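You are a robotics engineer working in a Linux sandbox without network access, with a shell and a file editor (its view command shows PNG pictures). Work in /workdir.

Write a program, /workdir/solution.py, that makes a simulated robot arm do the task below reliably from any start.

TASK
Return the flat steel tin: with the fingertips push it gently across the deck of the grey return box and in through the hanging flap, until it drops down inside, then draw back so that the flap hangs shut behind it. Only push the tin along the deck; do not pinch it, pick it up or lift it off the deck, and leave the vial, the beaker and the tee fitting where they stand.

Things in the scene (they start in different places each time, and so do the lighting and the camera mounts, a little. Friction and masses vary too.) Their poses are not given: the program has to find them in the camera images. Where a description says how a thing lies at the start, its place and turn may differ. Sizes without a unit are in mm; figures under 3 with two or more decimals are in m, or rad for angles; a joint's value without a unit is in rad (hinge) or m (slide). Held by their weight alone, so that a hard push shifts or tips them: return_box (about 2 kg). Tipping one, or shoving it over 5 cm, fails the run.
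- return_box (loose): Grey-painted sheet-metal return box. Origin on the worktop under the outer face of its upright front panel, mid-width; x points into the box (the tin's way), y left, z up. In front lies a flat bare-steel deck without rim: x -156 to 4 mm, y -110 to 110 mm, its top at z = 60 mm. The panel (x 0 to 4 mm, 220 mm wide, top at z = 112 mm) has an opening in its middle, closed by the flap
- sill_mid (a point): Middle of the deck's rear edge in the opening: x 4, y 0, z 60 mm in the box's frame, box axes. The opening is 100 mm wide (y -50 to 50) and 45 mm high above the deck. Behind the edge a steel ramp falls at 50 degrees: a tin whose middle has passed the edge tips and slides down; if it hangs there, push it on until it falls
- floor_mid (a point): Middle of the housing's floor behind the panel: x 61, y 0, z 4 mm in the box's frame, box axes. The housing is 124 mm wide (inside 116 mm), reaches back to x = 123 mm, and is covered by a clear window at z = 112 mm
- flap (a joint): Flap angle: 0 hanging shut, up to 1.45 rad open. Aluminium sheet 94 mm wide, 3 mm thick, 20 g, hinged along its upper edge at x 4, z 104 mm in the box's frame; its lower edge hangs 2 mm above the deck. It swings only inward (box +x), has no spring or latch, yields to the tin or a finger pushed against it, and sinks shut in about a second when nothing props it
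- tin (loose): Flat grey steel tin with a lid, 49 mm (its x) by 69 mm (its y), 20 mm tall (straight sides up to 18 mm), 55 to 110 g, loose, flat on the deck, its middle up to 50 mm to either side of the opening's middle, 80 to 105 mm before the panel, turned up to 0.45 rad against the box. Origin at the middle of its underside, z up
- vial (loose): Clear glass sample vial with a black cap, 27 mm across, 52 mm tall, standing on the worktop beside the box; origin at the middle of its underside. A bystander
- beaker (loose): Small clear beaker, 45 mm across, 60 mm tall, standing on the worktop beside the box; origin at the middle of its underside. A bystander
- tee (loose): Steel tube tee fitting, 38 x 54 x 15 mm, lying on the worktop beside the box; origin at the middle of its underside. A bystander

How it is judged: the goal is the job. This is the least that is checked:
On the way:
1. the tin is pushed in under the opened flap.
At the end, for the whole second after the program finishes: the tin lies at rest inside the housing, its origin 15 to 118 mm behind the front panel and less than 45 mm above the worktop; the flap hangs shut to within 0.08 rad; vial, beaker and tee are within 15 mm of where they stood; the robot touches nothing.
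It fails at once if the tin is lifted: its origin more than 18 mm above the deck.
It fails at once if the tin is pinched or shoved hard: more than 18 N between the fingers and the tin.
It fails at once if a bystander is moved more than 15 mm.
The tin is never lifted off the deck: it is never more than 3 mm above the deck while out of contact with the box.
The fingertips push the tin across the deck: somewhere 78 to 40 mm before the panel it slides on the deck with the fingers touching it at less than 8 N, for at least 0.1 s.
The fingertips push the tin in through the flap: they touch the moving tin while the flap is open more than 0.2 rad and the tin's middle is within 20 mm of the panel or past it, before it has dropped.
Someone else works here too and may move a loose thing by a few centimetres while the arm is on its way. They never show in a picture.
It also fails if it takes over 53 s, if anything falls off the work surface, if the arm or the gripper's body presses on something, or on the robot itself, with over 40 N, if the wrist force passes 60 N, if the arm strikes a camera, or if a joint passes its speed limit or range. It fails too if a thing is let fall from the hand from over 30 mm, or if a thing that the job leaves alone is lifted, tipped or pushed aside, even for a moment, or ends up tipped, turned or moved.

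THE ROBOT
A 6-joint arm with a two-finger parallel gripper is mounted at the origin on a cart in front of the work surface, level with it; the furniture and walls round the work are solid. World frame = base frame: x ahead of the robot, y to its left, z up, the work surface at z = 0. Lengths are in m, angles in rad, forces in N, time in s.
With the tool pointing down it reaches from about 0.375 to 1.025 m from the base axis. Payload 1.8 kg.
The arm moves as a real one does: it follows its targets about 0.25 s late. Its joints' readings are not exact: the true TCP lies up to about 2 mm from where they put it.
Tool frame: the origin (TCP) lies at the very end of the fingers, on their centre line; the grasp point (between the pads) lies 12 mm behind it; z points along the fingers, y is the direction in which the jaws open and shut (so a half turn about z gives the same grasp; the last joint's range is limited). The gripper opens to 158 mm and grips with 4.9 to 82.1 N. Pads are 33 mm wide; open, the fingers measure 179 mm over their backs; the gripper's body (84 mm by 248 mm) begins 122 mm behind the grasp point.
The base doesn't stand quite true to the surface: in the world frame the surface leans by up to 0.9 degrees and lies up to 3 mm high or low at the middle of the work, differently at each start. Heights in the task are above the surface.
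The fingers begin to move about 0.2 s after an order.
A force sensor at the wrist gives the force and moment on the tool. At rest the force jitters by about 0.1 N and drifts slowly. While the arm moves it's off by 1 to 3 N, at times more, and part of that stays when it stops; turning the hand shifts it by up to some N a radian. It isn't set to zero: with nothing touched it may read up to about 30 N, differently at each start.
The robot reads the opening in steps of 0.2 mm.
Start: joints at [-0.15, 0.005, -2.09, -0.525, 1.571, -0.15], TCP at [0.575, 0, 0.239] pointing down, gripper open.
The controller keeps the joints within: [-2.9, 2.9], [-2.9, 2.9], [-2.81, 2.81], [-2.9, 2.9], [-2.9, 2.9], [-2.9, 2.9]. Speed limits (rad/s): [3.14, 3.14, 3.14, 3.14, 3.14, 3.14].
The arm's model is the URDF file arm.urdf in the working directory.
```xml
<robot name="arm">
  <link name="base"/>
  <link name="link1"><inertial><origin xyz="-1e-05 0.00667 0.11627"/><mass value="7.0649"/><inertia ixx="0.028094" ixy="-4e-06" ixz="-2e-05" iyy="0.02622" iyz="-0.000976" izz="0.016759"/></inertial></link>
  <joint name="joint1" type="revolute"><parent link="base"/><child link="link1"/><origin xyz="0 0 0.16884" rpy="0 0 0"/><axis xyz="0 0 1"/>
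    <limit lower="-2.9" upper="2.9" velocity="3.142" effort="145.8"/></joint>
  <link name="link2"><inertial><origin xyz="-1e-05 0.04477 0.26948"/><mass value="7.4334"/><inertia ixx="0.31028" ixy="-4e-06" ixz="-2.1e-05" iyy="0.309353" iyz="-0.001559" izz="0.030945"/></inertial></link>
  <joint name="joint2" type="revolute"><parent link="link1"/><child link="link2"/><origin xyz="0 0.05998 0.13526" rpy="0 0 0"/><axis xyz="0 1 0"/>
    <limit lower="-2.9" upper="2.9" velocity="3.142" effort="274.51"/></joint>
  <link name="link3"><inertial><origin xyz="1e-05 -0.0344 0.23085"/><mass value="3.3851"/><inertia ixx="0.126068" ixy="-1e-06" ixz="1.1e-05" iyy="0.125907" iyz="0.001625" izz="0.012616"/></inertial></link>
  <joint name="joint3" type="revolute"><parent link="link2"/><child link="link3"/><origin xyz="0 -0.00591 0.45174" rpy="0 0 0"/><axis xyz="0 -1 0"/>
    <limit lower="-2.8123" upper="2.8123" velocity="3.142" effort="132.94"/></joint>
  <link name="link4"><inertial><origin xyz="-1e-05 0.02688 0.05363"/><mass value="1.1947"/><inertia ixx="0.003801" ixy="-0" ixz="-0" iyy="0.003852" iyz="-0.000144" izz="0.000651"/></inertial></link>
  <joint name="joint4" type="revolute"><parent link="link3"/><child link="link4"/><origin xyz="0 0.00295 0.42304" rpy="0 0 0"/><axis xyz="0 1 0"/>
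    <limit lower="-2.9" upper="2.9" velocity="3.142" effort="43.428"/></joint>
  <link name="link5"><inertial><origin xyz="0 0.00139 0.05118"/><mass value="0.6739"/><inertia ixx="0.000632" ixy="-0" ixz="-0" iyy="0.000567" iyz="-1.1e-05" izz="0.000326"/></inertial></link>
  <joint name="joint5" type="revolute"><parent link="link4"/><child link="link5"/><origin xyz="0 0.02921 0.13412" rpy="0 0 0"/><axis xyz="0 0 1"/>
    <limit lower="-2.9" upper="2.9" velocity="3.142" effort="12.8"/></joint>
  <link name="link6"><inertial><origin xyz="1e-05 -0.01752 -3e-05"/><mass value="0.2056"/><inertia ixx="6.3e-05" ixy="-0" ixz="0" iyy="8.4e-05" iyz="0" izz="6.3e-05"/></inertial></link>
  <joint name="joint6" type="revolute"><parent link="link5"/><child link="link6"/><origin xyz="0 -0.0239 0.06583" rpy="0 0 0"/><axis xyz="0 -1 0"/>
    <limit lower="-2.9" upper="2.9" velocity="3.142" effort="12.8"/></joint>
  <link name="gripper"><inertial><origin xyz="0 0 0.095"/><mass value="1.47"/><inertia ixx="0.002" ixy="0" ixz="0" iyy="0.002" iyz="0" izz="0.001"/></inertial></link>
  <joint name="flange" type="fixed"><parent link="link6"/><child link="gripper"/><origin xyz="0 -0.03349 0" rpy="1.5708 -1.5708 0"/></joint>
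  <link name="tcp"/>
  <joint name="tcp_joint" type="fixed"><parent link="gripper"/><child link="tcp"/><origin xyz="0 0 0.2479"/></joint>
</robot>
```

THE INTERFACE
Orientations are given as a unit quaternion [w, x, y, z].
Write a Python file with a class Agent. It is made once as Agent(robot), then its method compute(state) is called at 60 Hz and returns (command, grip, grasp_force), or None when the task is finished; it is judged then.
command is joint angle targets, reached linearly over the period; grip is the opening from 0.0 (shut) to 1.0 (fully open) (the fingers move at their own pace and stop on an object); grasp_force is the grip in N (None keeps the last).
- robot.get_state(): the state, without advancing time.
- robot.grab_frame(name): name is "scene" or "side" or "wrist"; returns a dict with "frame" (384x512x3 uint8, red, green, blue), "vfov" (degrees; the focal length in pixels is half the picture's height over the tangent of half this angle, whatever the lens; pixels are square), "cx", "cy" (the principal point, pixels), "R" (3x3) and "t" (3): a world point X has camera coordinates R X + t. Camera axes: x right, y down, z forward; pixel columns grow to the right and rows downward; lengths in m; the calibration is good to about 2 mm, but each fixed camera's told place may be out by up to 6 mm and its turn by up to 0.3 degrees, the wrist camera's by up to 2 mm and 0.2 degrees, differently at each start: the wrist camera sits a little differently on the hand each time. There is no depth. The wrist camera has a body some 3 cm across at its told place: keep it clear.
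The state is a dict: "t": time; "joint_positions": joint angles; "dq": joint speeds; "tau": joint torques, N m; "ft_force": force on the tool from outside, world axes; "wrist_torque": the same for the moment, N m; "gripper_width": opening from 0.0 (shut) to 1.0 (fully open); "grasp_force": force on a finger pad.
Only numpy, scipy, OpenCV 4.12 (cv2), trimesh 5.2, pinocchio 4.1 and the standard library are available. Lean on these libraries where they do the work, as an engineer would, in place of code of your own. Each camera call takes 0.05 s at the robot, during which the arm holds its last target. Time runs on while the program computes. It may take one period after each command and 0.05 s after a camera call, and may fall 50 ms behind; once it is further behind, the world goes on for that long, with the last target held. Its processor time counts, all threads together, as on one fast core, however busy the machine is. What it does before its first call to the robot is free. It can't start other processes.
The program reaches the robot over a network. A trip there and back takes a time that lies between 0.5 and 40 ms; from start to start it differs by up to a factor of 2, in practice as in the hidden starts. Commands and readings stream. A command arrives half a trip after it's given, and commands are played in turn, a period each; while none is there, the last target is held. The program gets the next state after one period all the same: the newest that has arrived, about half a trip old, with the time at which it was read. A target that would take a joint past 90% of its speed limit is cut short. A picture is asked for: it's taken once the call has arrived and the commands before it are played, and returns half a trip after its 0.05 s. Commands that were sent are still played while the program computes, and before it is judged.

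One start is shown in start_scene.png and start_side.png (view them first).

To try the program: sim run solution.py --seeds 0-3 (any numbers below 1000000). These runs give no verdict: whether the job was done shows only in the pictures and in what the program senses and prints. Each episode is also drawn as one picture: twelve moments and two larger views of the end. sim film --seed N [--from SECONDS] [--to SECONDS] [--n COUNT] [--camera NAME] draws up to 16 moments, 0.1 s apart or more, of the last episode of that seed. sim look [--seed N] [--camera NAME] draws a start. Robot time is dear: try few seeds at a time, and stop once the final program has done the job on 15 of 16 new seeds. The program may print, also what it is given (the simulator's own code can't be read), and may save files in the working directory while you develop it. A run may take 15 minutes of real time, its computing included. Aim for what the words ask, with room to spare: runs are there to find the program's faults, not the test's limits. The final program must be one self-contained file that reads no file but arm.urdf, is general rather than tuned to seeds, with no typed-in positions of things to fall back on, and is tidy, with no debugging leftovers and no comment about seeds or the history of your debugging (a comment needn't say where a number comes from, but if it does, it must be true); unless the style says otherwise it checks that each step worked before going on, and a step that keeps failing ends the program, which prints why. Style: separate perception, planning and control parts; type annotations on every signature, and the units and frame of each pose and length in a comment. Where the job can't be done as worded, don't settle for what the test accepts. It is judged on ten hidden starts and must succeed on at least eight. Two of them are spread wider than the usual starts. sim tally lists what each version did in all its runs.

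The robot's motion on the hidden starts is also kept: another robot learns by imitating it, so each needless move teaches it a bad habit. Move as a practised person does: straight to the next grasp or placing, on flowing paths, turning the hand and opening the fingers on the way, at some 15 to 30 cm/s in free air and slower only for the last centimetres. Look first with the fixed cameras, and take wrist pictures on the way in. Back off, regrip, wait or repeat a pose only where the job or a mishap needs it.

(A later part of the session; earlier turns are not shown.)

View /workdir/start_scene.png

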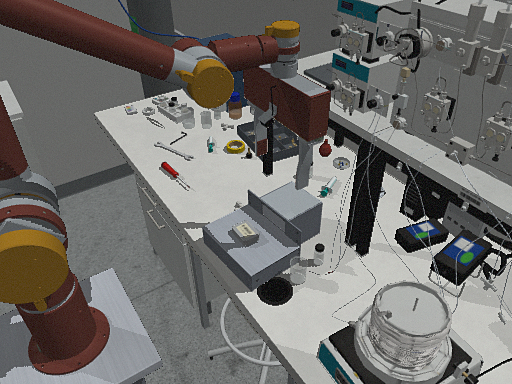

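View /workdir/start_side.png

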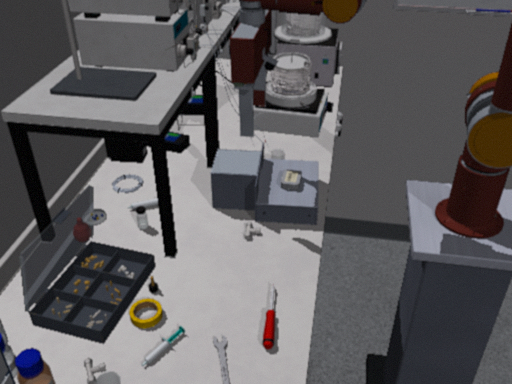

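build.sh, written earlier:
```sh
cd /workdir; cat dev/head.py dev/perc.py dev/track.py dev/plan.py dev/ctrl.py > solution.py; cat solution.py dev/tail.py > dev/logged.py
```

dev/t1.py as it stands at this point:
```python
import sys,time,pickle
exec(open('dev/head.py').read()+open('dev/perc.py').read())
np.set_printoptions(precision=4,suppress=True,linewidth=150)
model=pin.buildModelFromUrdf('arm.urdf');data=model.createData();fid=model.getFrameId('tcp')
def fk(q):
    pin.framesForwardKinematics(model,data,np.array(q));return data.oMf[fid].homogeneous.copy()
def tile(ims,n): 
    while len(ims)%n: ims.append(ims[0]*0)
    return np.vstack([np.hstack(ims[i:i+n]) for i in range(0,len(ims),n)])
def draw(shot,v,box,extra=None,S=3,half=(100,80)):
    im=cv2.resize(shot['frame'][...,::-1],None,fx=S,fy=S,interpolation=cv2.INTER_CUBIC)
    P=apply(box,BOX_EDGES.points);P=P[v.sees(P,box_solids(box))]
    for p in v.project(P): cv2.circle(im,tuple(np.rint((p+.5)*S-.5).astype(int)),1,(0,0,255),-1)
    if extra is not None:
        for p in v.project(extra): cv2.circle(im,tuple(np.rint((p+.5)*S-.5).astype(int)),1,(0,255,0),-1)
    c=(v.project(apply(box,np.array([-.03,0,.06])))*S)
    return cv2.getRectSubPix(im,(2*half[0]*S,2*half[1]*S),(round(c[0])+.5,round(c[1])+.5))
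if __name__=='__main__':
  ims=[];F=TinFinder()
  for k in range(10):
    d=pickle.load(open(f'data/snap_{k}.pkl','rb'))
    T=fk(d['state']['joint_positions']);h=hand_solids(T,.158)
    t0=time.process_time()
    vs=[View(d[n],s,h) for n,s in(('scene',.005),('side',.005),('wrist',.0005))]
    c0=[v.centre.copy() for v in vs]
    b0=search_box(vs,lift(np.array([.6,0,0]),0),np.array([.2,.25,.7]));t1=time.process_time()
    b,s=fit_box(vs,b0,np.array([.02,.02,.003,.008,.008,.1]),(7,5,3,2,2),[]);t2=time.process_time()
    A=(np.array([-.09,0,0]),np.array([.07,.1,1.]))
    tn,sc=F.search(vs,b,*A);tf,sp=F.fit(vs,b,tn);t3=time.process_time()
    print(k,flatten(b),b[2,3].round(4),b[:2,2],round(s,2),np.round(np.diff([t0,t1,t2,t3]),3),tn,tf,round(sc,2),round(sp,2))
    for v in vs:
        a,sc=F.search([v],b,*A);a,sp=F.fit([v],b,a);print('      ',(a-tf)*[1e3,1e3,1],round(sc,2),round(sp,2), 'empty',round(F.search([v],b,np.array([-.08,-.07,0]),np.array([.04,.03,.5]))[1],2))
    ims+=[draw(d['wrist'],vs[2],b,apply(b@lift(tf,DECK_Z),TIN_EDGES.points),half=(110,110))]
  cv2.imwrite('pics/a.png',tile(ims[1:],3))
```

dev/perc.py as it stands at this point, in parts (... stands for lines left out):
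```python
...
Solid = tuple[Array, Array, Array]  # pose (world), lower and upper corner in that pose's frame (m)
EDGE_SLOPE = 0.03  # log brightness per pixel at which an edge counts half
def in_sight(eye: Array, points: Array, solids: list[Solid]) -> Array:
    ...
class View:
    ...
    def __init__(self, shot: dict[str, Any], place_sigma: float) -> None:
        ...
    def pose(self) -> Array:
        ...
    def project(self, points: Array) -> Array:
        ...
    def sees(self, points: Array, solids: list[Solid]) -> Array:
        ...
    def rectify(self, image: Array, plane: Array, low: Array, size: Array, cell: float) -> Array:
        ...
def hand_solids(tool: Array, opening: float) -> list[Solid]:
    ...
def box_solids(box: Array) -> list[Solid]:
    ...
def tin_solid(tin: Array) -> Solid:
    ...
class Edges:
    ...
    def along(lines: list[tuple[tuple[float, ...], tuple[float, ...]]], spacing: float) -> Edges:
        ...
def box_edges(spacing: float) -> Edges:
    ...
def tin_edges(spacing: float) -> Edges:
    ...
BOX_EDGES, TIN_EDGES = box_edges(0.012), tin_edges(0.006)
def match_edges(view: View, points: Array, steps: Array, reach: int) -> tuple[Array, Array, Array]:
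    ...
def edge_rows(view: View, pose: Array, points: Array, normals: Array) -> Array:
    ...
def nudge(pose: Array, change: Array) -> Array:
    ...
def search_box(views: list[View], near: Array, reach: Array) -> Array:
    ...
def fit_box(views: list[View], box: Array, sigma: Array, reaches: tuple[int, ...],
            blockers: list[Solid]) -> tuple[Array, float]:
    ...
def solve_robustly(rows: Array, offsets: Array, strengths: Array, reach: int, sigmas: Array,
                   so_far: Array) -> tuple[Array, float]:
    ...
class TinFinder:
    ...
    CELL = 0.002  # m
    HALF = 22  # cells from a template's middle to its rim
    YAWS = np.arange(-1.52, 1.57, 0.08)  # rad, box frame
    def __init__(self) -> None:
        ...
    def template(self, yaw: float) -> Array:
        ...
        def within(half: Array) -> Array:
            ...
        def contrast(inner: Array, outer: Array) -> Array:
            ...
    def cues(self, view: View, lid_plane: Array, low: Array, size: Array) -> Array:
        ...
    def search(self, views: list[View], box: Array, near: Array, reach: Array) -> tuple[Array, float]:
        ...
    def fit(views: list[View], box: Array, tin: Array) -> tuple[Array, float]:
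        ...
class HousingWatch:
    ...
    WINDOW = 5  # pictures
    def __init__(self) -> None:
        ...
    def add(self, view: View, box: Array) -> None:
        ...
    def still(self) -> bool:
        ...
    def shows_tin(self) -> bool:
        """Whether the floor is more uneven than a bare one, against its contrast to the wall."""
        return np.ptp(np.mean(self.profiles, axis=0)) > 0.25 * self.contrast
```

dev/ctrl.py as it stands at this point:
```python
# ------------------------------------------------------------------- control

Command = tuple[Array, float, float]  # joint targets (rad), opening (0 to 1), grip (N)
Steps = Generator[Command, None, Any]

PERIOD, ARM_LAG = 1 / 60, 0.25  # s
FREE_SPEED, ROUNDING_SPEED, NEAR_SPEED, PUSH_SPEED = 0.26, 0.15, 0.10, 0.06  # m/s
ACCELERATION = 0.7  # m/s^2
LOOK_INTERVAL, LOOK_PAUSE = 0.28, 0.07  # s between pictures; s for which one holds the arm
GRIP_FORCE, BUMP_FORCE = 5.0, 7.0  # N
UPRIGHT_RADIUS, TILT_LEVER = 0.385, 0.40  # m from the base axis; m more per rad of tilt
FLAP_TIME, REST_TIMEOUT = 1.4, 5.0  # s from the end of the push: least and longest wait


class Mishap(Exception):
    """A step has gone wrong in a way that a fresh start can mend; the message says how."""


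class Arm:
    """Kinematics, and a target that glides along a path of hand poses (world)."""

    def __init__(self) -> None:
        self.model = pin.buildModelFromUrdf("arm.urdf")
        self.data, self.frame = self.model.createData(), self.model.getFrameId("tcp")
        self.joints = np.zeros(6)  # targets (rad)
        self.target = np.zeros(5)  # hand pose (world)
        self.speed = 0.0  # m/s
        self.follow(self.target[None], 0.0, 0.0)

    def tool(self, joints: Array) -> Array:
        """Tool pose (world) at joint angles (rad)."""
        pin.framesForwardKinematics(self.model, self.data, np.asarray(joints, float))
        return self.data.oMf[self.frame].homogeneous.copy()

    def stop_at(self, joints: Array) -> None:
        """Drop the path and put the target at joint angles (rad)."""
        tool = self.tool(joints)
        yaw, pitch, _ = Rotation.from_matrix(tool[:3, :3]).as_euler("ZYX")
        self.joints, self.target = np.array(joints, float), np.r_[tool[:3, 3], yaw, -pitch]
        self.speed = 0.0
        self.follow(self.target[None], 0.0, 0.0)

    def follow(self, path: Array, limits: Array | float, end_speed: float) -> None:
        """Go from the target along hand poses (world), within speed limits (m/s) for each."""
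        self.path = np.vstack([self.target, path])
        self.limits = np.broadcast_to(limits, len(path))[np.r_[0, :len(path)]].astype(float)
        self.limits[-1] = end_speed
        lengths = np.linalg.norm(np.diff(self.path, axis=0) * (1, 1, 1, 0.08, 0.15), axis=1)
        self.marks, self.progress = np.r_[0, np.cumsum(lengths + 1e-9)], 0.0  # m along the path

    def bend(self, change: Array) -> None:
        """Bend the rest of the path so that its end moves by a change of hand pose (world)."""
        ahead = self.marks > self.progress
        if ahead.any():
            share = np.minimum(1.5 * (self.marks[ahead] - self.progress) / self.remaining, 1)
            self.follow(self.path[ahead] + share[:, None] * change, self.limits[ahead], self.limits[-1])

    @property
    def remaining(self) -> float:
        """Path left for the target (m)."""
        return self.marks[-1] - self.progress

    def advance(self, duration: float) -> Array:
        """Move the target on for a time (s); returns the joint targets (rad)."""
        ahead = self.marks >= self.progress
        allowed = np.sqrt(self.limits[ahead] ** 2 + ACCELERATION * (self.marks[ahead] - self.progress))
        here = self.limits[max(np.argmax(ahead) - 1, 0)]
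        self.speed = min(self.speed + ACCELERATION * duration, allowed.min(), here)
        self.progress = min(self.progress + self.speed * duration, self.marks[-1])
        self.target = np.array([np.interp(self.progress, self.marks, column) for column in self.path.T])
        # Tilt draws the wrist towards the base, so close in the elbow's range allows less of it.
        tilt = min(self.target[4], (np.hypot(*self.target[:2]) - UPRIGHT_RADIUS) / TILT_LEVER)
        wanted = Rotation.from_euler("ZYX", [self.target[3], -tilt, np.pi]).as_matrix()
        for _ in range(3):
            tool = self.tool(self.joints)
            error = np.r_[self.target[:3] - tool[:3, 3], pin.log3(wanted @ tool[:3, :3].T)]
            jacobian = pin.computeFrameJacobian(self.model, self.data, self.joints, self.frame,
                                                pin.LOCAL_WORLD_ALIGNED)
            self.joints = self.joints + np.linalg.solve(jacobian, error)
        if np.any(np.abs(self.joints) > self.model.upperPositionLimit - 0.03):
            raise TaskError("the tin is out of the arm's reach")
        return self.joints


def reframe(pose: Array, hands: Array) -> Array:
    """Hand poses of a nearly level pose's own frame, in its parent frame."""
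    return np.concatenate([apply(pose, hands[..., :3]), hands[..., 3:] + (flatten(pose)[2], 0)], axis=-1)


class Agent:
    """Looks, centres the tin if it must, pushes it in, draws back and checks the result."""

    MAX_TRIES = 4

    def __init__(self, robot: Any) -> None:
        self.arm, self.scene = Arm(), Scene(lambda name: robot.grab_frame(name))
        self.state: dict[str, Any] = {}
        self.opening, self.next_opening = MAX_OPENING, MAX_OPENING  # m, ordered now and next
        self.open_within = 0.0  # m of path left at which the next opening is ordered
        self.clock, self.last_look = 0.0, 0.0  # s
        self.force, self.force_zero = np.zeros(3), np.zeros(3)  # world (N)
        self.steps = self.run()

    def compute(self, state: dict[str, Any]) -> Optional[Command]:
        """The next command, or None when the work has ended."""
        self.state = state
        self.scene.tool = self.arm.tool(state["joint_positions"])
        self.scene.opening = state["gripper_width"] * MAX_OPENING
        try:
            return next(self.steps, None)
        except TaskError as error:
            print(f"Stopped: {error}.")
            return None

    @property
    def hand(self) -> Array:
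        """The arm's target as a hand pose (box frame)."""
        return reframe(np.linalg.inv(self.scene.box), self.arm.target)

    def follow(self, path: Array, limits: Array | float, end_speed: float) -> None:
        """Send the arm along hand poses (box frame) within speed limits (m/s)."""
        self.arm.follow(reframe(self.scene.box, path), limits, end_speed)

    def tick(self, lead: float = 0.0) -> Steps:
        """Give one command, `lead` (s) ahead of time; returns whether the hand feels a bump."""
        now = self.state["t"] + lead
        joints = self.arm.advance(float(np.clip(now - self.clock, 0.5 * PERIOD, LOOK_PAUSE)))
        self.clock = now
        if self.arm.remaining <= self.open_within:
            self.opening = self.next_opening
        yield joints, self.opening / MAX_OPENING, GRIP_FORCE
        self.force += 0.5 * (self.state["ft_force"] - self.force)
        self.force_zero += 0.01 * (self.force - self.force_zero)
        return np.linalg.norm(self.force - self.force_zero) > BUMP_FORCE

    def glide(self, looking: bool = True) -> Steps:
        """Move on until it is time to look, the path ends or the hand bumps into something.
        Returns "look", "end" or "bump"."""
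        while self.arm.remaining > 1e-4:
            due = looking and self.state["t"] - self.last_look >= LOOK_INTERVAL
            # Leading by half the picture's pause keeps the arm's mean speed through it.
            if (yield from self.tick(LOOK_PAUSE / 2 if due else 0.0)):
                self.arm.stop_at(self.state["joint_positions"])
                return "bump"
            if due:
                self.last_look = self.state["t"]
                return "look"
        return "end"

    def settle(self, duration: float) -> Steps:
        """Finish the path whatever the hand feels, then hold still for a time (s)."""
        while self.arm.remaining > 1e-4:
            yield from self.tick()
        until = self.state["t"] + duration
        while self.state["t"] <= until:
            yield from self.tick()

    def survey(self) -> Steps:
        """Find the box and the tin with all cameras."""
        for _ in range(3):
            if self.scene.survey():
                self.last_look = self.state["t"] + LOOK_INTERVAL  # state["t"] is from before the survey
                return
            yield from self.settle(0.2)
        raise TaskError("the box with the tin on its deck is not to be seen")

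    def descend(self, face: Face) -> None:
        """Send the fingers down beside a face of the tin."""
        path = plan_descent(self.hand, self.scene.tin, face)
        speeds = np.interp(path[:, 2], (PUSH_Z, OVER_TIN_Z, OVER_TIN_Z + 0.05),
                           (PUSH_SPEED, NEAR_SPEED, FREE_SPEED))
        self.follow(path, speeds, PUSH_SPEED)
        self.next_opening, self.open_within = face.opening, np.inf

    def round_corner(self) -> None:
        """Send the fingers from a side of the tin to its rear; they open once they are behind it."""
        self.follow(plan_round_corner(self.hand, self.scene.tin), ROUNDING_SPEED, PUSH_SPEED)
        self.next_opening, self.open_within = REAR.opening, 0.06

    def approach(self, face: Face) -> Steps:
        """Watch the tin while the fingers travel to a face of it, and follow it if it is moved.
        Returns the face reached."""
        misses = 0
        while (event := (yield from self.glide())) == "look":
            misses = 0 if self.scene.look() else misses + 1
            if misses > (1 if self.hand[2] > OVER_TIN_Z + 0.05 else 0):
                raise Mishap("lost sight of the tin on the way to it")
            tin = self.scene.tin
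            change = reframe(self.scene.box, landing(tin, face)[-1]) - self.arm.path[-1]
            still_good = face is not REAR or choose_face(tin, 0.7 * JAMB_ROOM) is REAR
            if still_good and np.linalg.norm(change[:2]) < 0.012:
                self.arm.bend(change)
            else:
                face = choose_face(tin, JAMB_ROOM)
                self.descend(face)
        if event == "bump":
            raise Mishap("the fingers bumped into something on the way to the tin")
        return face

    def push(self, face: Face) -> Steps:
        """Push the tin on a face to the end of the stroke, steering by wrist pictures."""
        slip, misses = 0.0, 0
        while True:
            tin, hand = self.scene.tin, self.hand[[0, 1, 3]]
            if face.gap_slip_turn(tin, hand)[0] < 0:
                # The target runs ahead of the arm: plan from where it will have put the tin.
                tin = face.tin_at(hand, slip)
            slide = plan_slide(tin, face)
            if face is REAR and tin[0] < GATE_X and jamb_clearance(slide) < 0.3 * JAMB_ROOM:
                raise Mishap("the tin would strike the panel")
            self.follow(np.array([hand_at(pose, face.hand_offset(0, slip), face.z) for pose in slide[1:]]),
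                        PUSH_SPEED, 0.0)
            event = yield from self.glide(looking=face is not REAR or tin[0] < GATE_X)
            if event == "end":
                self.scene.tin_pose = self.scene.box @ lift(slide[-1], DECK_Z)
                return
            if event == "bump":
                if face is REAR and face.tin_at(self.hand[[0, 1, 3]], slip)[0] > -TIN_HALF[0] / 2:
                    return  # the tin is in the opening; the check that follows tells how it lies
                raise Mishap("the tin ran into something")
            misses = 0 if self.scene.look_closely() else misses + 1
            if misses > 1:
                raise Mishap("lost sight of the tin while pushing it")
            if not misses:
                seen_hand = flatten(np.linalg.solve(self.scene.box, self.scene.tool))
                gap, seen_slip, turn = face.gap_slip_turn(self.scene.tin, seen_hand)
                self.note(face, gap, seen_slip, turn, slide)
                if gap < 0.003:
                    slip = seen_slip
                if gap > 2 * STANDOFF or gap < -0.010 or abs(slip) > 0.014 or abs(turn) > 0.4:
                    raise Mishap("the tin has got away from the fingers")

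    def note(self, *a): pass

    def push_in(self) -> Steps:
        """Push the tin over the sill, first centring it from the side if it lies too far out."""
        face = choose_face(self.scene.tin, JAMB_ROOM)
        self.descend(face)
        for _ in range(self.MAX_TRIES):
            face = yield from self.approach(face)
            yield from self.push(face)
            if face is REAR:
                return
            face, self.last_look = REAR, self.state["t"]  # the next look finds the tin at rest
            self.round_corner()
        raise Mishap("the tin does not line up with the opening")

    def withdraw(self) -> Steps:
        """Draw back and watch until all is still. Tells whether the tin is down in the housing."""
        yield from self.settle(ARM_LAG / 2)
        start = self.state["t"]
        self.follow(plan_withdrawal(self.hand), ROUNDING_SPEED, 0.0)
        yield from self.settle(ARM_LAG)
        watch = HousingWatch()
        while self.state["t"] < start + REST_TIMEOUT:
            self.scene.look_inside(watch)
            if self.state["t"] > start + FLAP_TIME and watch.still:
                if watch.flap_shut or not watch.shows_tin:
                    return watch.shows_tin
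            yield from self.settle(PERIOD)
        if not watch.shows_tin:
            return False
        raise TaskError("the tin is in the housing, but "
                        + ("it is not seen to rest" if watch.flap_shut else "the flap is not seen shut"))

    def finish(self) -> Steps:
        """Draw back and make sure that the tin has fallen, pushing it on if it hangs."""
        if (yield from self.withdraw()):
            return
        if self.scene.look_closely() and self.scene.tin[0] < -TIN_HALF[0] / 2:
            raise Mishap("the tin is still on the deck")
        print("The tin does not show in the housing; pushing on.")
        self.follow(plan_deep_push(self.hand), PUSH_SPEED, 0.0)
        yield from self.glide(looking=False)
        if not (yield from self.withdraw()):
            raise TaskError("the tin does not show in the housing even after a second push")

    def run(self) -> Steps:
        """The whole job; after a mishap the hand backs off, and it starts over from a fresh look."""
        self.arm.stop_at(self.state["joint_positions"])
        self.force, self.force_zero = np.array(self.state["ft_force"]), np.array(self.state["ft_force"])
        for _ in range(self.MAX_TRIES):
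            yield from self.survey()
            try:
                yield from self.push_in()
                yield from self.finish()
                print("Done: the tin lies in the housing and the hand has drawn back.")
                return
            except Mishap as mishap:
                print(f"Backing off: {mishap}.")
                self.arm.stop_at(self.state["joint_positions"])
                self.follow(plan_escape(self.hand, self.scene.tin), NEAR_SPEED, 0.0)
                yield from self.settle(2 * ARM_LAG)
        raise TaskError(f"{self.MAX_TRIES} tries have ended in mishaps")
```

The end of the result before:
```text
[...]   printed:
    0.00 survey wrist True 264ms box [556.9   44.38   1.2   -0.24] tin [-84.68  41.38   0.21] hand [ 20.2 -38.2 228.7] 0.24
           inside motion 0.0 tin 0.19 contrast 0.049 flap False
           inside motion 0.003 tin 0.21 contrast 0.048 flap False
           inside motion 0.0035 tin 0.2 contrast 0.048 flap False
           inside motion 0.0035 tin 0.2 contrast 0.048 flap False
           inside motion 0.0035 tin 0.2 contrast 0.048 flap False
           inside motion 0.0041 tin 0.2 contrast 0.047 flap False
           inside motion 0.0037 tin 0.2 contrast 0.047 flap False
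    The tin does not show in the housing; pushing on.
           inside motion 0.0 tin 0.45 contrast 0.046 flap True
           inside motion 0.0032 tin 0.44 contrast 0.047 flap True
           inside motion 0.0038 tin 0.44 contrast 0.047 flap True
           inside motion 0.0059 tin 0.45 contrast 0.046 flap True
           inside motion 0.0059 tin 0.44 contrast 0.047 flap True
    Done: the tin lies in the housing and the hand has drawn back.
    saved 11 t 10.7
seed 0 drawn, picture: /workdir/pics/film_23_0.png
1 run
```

```bash
cd /workdir; python - <<'E'
def rep(s,a,b):
    assert a in s,a; return s.replace(a,b)
s=open('dev/perc.py').read();s=rep(s,"> 0.25 * self.contrast","> 0.3 * self.contrast");open('dev/perc.py','w').write(s)
s=open('dev/ctrl.py').read()
a=s.index("        if not watch.shows_tin:\n            return False");b=s.index("    def finish")
s=s[:a]+'''        if watch.shows_tin and watch.flap_shut:
            raise TaskError("the tin is in the housing but is not seen to come to rest")
        return False

'''+s[b:]
s=rep(s,'Tells whether the tin is down in the housing."""','\n        Tells whether the tin is down in the housing and the flap shut."""').replace("all is still. \n","all is still.\n")
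s=rep(s,"The tin does not show in the housing; pushing on.","The tin seems to hang in the opening; pushing it on.")
s=rep(s,"the tin does not show in the housing even after a second push","even after a second push the tin is not seen inside with the flap shut")
open('dev/ctrl.py','w').write(s)
E
sh dev/build.sh; sim run dev/logged.py --seeds 10-17 > out1.txt; grep -vE "inside|drawn|printed" out1.txt | cut -c1-150
```

```text
seed 10: ran (7.24 s, 0.23 s of it while the program computed)
  peaks (forces smoothed over 0.04 s; joint_speed as a share of its limit): {'wrist_N': 3.91, 'joint_speed': 0.31}
    0.00 survey wrist True 263ms box [579.79  48.7   -0.8   -0.17] tin [-92.27 -36.53   0.31] hand [ -0.8 -47.5 235.3] 0.17
    0.59 look_closely wrist True 16ms box [579.98  48.6   -0.4   -0.17] tin [-92.14 -36.31   0.31] hand [ -1.  -47.5 234.9] 0.17
    0.89 look_closely wrist True 18ms box [580.04  48.67  -0.59  -0.17] tin [-92.08 -36.45   0.31] hand [-33.2 -47.6 216.3] 0.21
    1.19 look scene True 12ms box [580.04  48.67  -0.59  -0.17] tin [-92.08 -36.45   0.31] hand [-91.2 -50.4 175.8] 0.26
    1.49 look_closely wrist True 17ms box [580.43  48.74  -0.4   -0.17] tin [-92.03 -36.45   0.31] hand [-133.7  -53.   122.5] 0.31
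    1.79 look_closely wrist True 17ms box [580.42  48.68  -0.42  -0.17] tin [-92.24 -36.6    0.31] hand [-142.8  -53.3   85.8] 0.32
    2.10 look_closely wrist True 15ms box [580.49  48.59  -0.54  -0.17] tin [-92.18 -36.54   0.31] hand [-135.1  -50.8   71.4] 0.33
           face 0.0 gap 4.3 slip -0.6 turn 0.024 room 15.5
    2.41 look_closely wrist True 14ms box [580.52  48.42  -0.52  -0.17] tin [-83.38 -33.41   0.39] hand [-120.2  -47.    68.3] 0.39
           face 0.0 gap -1.6 slip 1.3 turn -0.000 room 15.5
    2.72 look_closely wrist True 16ms box [580.54  48.29  -0.7   -0.17] tin [-66.28 -24.15   0.39] hand [-103.   -37.4   68.8] 0.39
           face 0.0 gap -1.8 slip 1.7 turn 0.001 room 15.5
    3.02 look_closely wrist True 17ms box [580.64  48.3   -0.84  -0.17] tin [-53.88 -13.73   0.31] hand [-91.6 -23.9  68.4] 0.31
           face 0.0 gap -1.8 slip 1.8 turn 0.002 room 15.5
    3.32 look_closely wrist True 15ms box [580.85  48.33  -1.14  -0.17] tin [-43.48  -6.27   0.18] hand [-82.3 -11.5  68.2] 0.18
           face 0.0 gap -1.7 slip 1.9 turn 0.002 room 15.4
    3.62 look_closely wrist True 17ms box [580.92  48.37  -1.19  -0.17] tin [-34.02  -1.14   0.04] hand [-73.   -0.7  67.8] 0.05
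           face 0.0 gap -1.9 slip 2.1 turn 0.001 room 15.4
    saved 12 t 5.875
seed 11: ran (7.59 s, 0.23 s of it while the program computed)
  peaks (forces smoothed over 0.04 s; joint_speed as a share of its limit): {'wrist_N': 2.97, 'joint_speed': 0.37}
    0.00 survey wrist True 260ms box [581.05  48.44  -3.74  -0.23] tin [-101.03   43.21   -0.33] hand [ -0.3 -49.6 233.3] 0.23
    0.59 look scene True 14ms box [581.05  48.44  -3.74  -0.23] tin [-101.03   43.21   -0.33] hand [ -1.  -49.7 232.4] 0.23
    0.90 look scene True 14ms box [581.05  48.44  -3.74  -0.23] tin [-101.03   43.21   -0.33] hand [-31.4 -29.4 213.8] 0.12
    1.20 look scene True 13ms box [581.05  48.44  -3.74  -0.23] tin [-101.03   43.21   -0.33] hand [-84.3   9.6 182.4] -0.07
    1.50 look_closely wrist True 15ms box [581.26  50.06  -4.42  -0.24] tin [-102.89   42.69   -0.32] hand [-133.3   43.8  139.7] -0.24
    1.81 look_closely wrist True 19ms box [581.4   50.36  -6.15  -0.23] tin [-101.71   42.69   -0.34] hand [-154.2   58.    96.2] -0.32
    2.11 look_closely wrist True 16ms box [581.81  49.79  -6.01  -0.23] tin [-101.81   42.67   -0.33] hand [-155.6   60.1   72. ] -0.33
           face 0.0 gap 15.7 slip -1.1 turn 0.001 room 15.5
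    2.41 look_closely wrist True 14ms box [582.48  49.49  -5.17  -0.24] tin [-102.05   42.69   -0.33] hand [-140.1   58.1   68.4] -0.38
           face 0.0 gap 0.1 slip 2.2 turn -0.046 room 15.5
    2.72 look_closely wrist True 17ms box [582.17  49.43  -5.34  -0.23] tin [-87.18  33.71  -0.44] hand [-121.2   51.2   68.7] -0.44
           face 0.0 gap -2.6 slip 1.5 turn -0.002 room 15.5
    3.02 look_closely wrist True 16ms box [582.05  49.52  -5.3   -0.23] tin [-72.47  22.59  -0.42] hand [-106.8   39.3   67.9] -0.42
           face 0.0 gap -2.6 slip 1.3 turn -0.001 room 15.5
    3.32 look_closely wrist True 17ms box [582.05  49.51  -4.96  -0.23] tin [-60.48  13.38  -0.34] hand [-96.3  26.5  65.9] -0.34
           face 0.0 gap -2.7 slip 0.5 turn 0.000 room 15.5
    3.62 look_closely wrist True 16ms box [582.    49.2   -4.68  -0.23] tin [-48.16   5.68  -0.21] hand [-85.5  13.9  65.8] -0.2
           face 0.0 gap -2.6 slip 0.4 turn 0.002 room 15.4
    3.92 look_closely wrist True 14ms box [582.09  48.89  -4.52  -0.23] tin [-38.81   0.54  -0.06] hand [-76.9   3.3  65.5] -0.06
           face 0.0 gap -2.7 slip 0.5 turn -0.001 room 15.3
    saved 15 t 6.225
seed 12: ran (7.74 s, 0.24 s of it while the program computed)
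  peaks (forces smoothed over 0.04 s; joint_speed as a share of its limit): {'wrist_N': 2.64, 'joint_speed': 0.33}
    0.00 survey wrist True 272ms box [555.81 199.64   1.68  -0.16] tin [-96.3  -27.7   -0.34] hand [  46.6 -195.2  228.8] 0.16
    0.58 look scene True 15ms box [555.81 199.64   1.68  -0.16] tin [-96.3  -27.7   -0.34] hand [  46.3 -195.3  228.7] 0.16
    0.88 look scene True 17ms box [555.81 199.64   1.68  -0.16] tin [-96.3  -27.7   -0.34] hand [  22.6 -173.9  219. ] 0.1
    1.18 look scene True 14ms box [555.81 199.64   1.68  -0.16] tin [-96.3  -27.7   -0.34] hand [ -28.2 -124.8  197.9] -0.03
    1.48 look scene True 15ms box [555.81 199.64   1.68  -0.16] tin [-96.3  -27.7   -0.34] hand [-81.7 -73.2 170.9] -0.17
    1.78 look_closely wrist True 18ms box [555.61 199.05   1.55  -0.16] tin [-96.12 -26.86  -0.34] hand [-128.1  -26.7  133.8] -0.29
    2.08 look_closely wrist True 17ms box [555.59 199.07   1.4   -0.16] tin [-96.04 -27.    -0.34] hand [-147.2   -9.3   95.1] -0.33
    2.38 look_closely wrist True 20ms box [555.79 199.06   0.99  -0.16] tin [-96.2  -27.12  -0.34] hand [-146.9   -7.1   73.8] -0.33
           face 0.0 gap 13.6 slip 1.8 turn 0.012 room 12.2
    2.68 look_closely wrist True 17ms box [555.92 199.06   0.86  -0.16] tin [-95.49 -27.25  -0.32] hand [-136.2  -16.4   70.4] -0.24
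           face 0.0 gap 1.2 slip -2.6 turn 0.083 room 12.2
    2.98 look_closely wrist True 15ms box [555.94 199.01   0.94  -0.16] tin [-86.52 -28.23  -0.11] hand [-126.6  -24.9   68. ] -0.11
           face 0.0 gap -0.6 slip -1.2 turn -0.001 room 13.4
    3.28 look_closely wrist True 19ms box [556.08 199.04   0.85  -0.16] tin [-71.94 -24.35   0.01] hand [-112.2  -25.8   67.3] 0.01
           face 0.0 gap -0.6 slip -1.0 turn 0.000 room 12.9
    3.58 look_closely wrist True 16ms box [556.14 198.98   0.97  -0.16] tin [-56.36 -17.     0.13] hand [-96.1 -23.3  67.3] 0.13
           face 0.0 gap -0.6 slip -1.0 turn -0.000 room 12.0
    3.88 look_closely wrist True 15ms box [556.2  198.92   0.88  -0.16] tin [-39.29  -9.73   0.17] hand [-78.9 -17.1  68.8] 0.17
           face 0.0 gap -0.6 slip -0.5 turn -0.003 room 12.6
    saved 13 t 6.3833
seed 13: ran (7.87 s, 0.22 s of it while the program computed)
  peaks (forces smoothed over 0.04 s; joint_speed as a share of its limit): {'wrist_N': 2.81, 'joint_speed': 0.35}
    0.00 survey wrist True 251ms box [580.83 176.18   0.41  -0.12] tin [-102.86   44.53   -0.44] hand [   7.6 -174.3  232.3] 0.12
    0.59 look scene True 14ms box [580.83 176.18   0.41  -0.12] tin [-102.86   44.53   -0.44] hand [   6.5 -174.3  231.9] 0.11
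    0.89 look scene True 16ms box [580.83 176.18   0.41  -0.12] tin [-102.86   44.53   -0.44] hand [ -15.1 -143.4  220.3] 0.04
    1.19 look_closely wrist True 15ms box [580.7  176.25  -0.02  -0.12] tin [-103.55   44.69   -0.44] hand [-56.1 -80.9 199.6] -0.1
    1.49 look scene True 13ms box [580.7  176.25  -0.02  -0.12] tin [-103.55   44.69   -0.44] hand [-95.  -19.8 177.3] -0.24
    1.79 look_closely wrist True 15ms box [580.54 176.26   0.5   -0.12] tin [-103.42   44.61   -0.45] hand [-133.8   38.6  139.2] -0.37
    2.09 look_closely wrist True 18ms box [580.41 176.34   0.47  -0.12] tin [-103.21   44.72   -0.45] hand [-152.3   65.3   98.9] -0.43
    2.40 look_closely wrist True 17ms box [580.45 176.39   0.43  -0.11] tin [-103.24   44.75   -0.45] hand [-152.7   68.7   73.3] -0.45
           face 0.0 gap 14.2 slip 0.1 turn 0.000 room 15.5
    2.71 look_closely wrist True 16ms box [580.22 176.24   0.62  -0.12] tin [-102.18   43.96   -0.48] hand [-137.7   62.2   68.1] -0.48
           face 0.0 gap -0.9 slip -0.2 turn -0.001 room 15.5
    3.02 look_closely wrist True 14ms box [580.07 176.15   0.73  -0.12] tin [-83.97  32.18  -0.49] hand [-119.1   51.    68.3] -0.5
           face 0.0 gap -1.0 slip -0.1 turn -0.002 room 15.4
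    3.33 look_closely wrist True 16ms box [580.24 176.01   0.65  -0.12] tin [-69.94  20.53  -0.44] hand [-106.2   36.9   67.1] -0.44
           face 0.0 gap -1.0 slip -0.5 turn -0.002 room 15.4
    3.63 look_closely wrist True 16ms box [580.47 175.88   0.5   -0.12] tin [-54.24  12.26  -0.33] hand [-92.1  24.8  68.8] -0.33
           face 0.0 gap -1.0 slip -0.4 turn -0.001 room 15.5
    3.94 look_closely wrist True 15ms box [580.78 175.74   0.28  -0.12] tin [-41.65   6.12  -0.19] hand [-80.8  13.1  69.8] -0.19
           face 0.0 gap -1.1 slip -0.5 turn -0.000 room 15.5
    4.25 look_closely wrist True 17ms box [581.02 175.72   0.24  -0.12] tin [-31.61   1.24  -0.04] hand [-71.4   1.8  68.8] -0.05
           face 0.0 gap -1.1 slip -1.2 turn -0.002 room 15.4
    saved 14 t 6.5083
seed 14: ran (6.69 s, 0.21 s of it while the program computed)
  peaks (forces smoothed over 0.04 s; joint_speed as a share of its limit): {'wrist_N': 2.37, 'joint_speed': 0.33}
    0.00 survey wrist True 223ms box [604.49  84.93   0.35   0.18] tin [-88.9    4.35   0.19] hand [-43.9 -78.5 234. ] -0.18
    0.58 look_closely wrist True 17ms box [604.44  84.85   0.26   0.18] tin [-88.86   4.57   0.19] hand [-43.7 -78.5 233.9] -0.18
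    0.88 look scene True 14ms box [604.44  84.85   0.26   0.18] tin [-88.86   4.57   0.19] hand [-69.  -62.7 212.5] -0.09
    1.18 look_closely wrist True 16ms box [605.24  84.6    0.46   0.18] tin [-89.22   4.8    0.19] hand [-115.   -30.1  163.3] 0.08
    1.49 look_closely wrist True 19ms box [605.33  84.51   0.29   0.18] tin [-89.12   4.7    0.2 ] hand [-139.3  -13.2  109.6] 0.17
    1.80 look_closely wrist True 18ms box [605.39  84.39   0.22   0.18] tin [-89.09   4.71   0.2 ] hand [-141.6   -9.9   77.1] 0.19
           face 0.0 gap 13.6 slip -4.0 turn -0.011 room 15.5
    2.11 look_closely wrist True 16ms box [605.38  84.35   0.08   0.18] tin [-89.17   4.71   0.2 ] hand [-131.    -1.7   68.7] 0.15
           face 0.0 gap 1.4 slip 2.0 turn -0.048 room 15.5
    2.42 look_closely wrist True 17ms box [605.28  84.25  -0.02   0.18] tin [-74.62   5.17   0.06] hand [-114.     4.1   68.4] 0.05
           face 0.0 gap -1.5 slip 1.3 turn -0.006 room 15.5
    2.73 look_closely wrist True 14ms box [605.26  84.18  -0.22   0.18] tin [-55.39   4.2   -0.01] hand [-94.6   5.5  68.9] -0.01
           face 0.0 gap -1.6 slip 0.9 turn -0.004 room 15.5
    3.03 look_closely wrist True 16ms box [605.25  84.08  -0.27   0.18] tin [-37.     1.27  -0.01] hand [-76.2   2.3  67.9] -0.01
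           face 0.0 gap -1.7 slip 0.9 turn -0.006 room 15.4
    saved 16 t 5.3333
seed 15: ran (7.51 s, 0.22 s of it while the program computed)
  peaks (forces smoothed over 0.04 s; joint_speed as a share of its limit): {'wrist_N': 3.32, 'joint_speed': 0.29}
    0.00 survey wrist True 241ms box [583.92 187.35  -0.25  -0.23] tin [-90.85 -35.4   -0.13] hand [  26.7 -181.4  232.7] 0.23
    0.59 look scene True 17ms box [583.92 187.35  -0.25  -0.23] tin [-90.85 -35.4   -0.13] hand [  25.7 -181.5  231.4] 0.22
    0.90 look scene True 15ms box [583.92 187.35  -0.25  -0.23] tin [-90.85 -35.4   -0.13] hand [  -5.  -154.4  216.3] 0.16
    1.21 look scene True 13ms box [583.92 187.35  -0.25  -0.23] tin [-90.85 -35.4   -0.13] hand [ -60.9 -104.5  187.6] 0.05
    1.52 look_closely wrist True 19ms box [584.02 187.35  -0.54  -0.23] tin [-91.5  -33.92  -0.24] hand [-114.9  -55.2  149.8] -0.06
    1.82 look_closely wrist True 17ms box [583.91 186.76  -2.    -0.23] tin [-90.59 -35.02  -0.14] hand [-142.8  -30.   105.9] -0.15
    2.13 look_closely wrist True 14ms box [584.69 187.39  -2.01  -0.22] tin [-90.76 -35.24  -0.14] hand [-147.6  -22.6   78.2] -0.19
           face 0.0 gap 17.2 slip 4.7 turn -0.056 room 10.8
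    2.43 look_closely wrist True 15ms box [585.39 186.86  -1.57  -0.22] tin [-90.81 -35.58  -0.14] hand [-142.   -28.    67.1] -0.13
           face 0.0 gap 10.9 slip 0.3 turn 0.014 room 10.9
    2.73 look_closely wrist True 13ms box [585.59 187.15  -1.3   -0.22] tin [-86.06 -33.62  -0.07] hand [-125.7  -29.9   66.3] -0.04
           face 0.0 gap -1.0 slip 1.1 turn 0.024 room 12.9
    3.03 look_closely wrist True 15ms box [585.57 187.19  -1.36  -0.22] tin [-70.21 -27.     0.07] hand [-109.7  -28.4   66.5] 0.07
           face 0.0 gap -1.3 slip 1.2 turn 0.007 room 12.3
    3.33 look_closely wrist True 17ms box [585.57 187.03  -1.38  -0.22] tin [-53.88 -18.76   0.19] hand [-92.9 -24.6  67.5] 0.19
           face 0.0 gap -1.4 slip 1.5 turn 0.006 room 11.6
    3.63 look_closely wrist True 15ms box [585.44 186.04  -1.55  -0.23] tin [-37.73 -11.75   0.19] hand [-76.8 -17.5  68.6] 0.2
           face 0.0 gap -1.4 slip 1.9 turn 0.004 room 10.3
    saved 19 t 6.15
seed 16: ran (8.31 s, 0.23 s of it while the program computed)
  peaks (forces smoothed over 0.04 s; joint_speed as a share of its limit): {'wrist_N': 2.41, 'joint_speed': 0.32}
    0.00 survey wrist True 253ms box [587.78   9.41   3.68  -0.07] tin [-88.88 -48.01   0.33] hand [-18.5 -11.  228.2] 0.07
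    0.59 look_closely wrist True 14ms box [587.95   9.44   4.21  -0.07] tin [-88.83 -47.87   0.31] hand [-20.8 -11.1 226.9] 0.08
    0.90 look_closely wrist True 14ms box [588.04   9.4    3.85  -0.07] tin [-88.81 -47.92   0.31] hand [-55.9 -25.7 204.3] 0.15
    1.21 look_closely wrist True 16ms box [588.49   9.16   4.08  -0.07] tin [-89.67 -47.75   0.32] hand [-112.2  -50.6  155.5] 0.25
    1.51 look_closely wrist True 17ms box [588.39   9.09   4.05  -0.07] tin [-89.58 -47.79   0.32] hand [-139.2  -63.3  108. ] 0.3
    1.81 look_closely wrist True 13ms box [588.42   9.06   3.86  -0.07] tin [-89.65 -47.85   0.32] hand [-143.2  -65.3   77.7] 0.32
           face 0.0 gap 15.5 slip 0.2 turn 0.001 room 15.2
    2.12 look_closely wrist True 16ms box [588.38   8.91   3.88  -0.07] tin [-89.51 -47.8    0.32] hand [-130.3  -62.4   68.9] 0.35
           face 0.0 gap 2.5 slip -0.9 turn 0.025 room 15.2
    2.42 look_closely wrist True 16ms box [588.59   8.8    3.74  -0.07] tin [-76.69 -38.57   0.42] hand [-111.9  -54.3   69. ] 0.43
           face 0.0 gap -2.3 slip 0.2 turn 0.005 room 15.4
    2.73 look_closely wrist True 16ms box [588.68   8.76   3.66  -0.07] tin [-63.49 -25.7    0.48] hand [-98.  -43.   68.3] 0.48
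           face 0.0 gap -2.2 slip 0.7 turn -0.002 room 15.4
    3.02 look_closely wrist True 13ms box [588.68   8.8    3.51  -0.07] tin [-53.84 -14.83   0.41] hand [-89.9 -28.2  66.1] 0.41
           face 0.0 gap -2.4 slip 2.0 turn -0.002 room 15.3
    3.33 look_closely wrist True 14ms box [588.63   8.99   3.32  -0.07] tin [-45.02  -7.66   0.25] hand [-82.8 -15.3  65.9] 0.25
           face 0.0 gap -2.3 slip 2.1 turn -0.002 room 15.0
    3.64 look_closely wrist True 16ms box [588.58   9.15   3.16  -0.07] tin [-36.81  -2.67   0.09] hand [-75.4  -3.6  65.6] 0.08
           face 0.0 gap -2.3 slip 2.4 turn -0.005 room 14.1
    saved 18 t 6.95
seed 17: ran (7.6 s, 0.23 s of it while the program computed)
  peaks (forces smoothed over 0.04 s; joint_speed as a share of its limit): {'wrist_N': 2.92, 'joint_speed': 0.27}
    0.00 survey wrist True 257ms box [570.95 -10.13   0.41  -0.06] tin [-99.51 -11.39   0.1 ] hand [  1.8  13.1 233.7] 0.06
    0.59 look_closely wrist True 18ms box [570.68 -10.14  -0.07  -0.07] tin [-99.32 -11.54   0.1 ] hand [  2.1  13.2 234.1] 0.07
    0.90 look_closely wrist True 19ms box [571.18 -10.02   0.23  -0.07] tin [-99.61 -11.61   0.1 ] hand [-34.2   7.2 214.7] 0.08
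    1.20 look scene True 14ms box [571.18 -10.02   0.23  -0.07] tin [-99.61 -11.61   0.1 ] hand [-94.1  -5.5 177.2] 0.09
    1.50 look_closely wrist True 16ms box [571.33  -9.96   0.49  -0.07] tin [-99.89 -11.78   0.1 ] hand [-140.4  -14.8  126.3] 0.1
    1.81 look_closely wrist True 17ms box [571.31  -9.95   0.53  -0.07] tin [-99.81 -11.77   0.1 ] hand [-152.5  -16.5   86.4] 0.11
    2.11 look_closely wrist True 16ms box [571.35 -10.05   0.42  -0.07] tin [-99.85 -11.73   0.11] hand [-144.4  -17.2   72.2] 0.11
           face 0.0 gap 4.0 slip -0.8 turn 0.005 room 15.5
    2.42 look_closely wrist True 18ms box [571.32 -10.07   0.42  -0.07] tin [-90.37 -10.02   0.12] hand [-130.9  -15.4   67.7] 0.12
           face 0.0 gap 0.1 slip -0.4 turn 0.004 room 15.5
    2.72 look_closely wrist True 16ms box [571.28 -10.2    0.45  -0.07] tin [-70.3   -7.52   0.12] hand [-110.9  -12.8   68.3] 0.12
           face 0.0 gap 0.1 slip -0.4 turn 0.004 room 15.5
    3.02 look_closely wrist True 18ms box [571.36 -10.26   0.26  -0.07] tin [-52.27  -3.35   0.08] hand [-92.9  -6.6  68.6] 0.08
           face 0.0 gap -0.0 slip -0.0 turn 0.005 room 15.5
    3.33 look_closely wrist True 17ms box [571.3  -10.39   0.26  -0.07] tin [-34.29  -0.47   0.02] hand [-75.2  -1.1  68. ] 0.02
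           face 0.0 gap 0.1 slip 0.3 turn 0.000 room 15.5
    saved 17 t 6.2333
8 run
```

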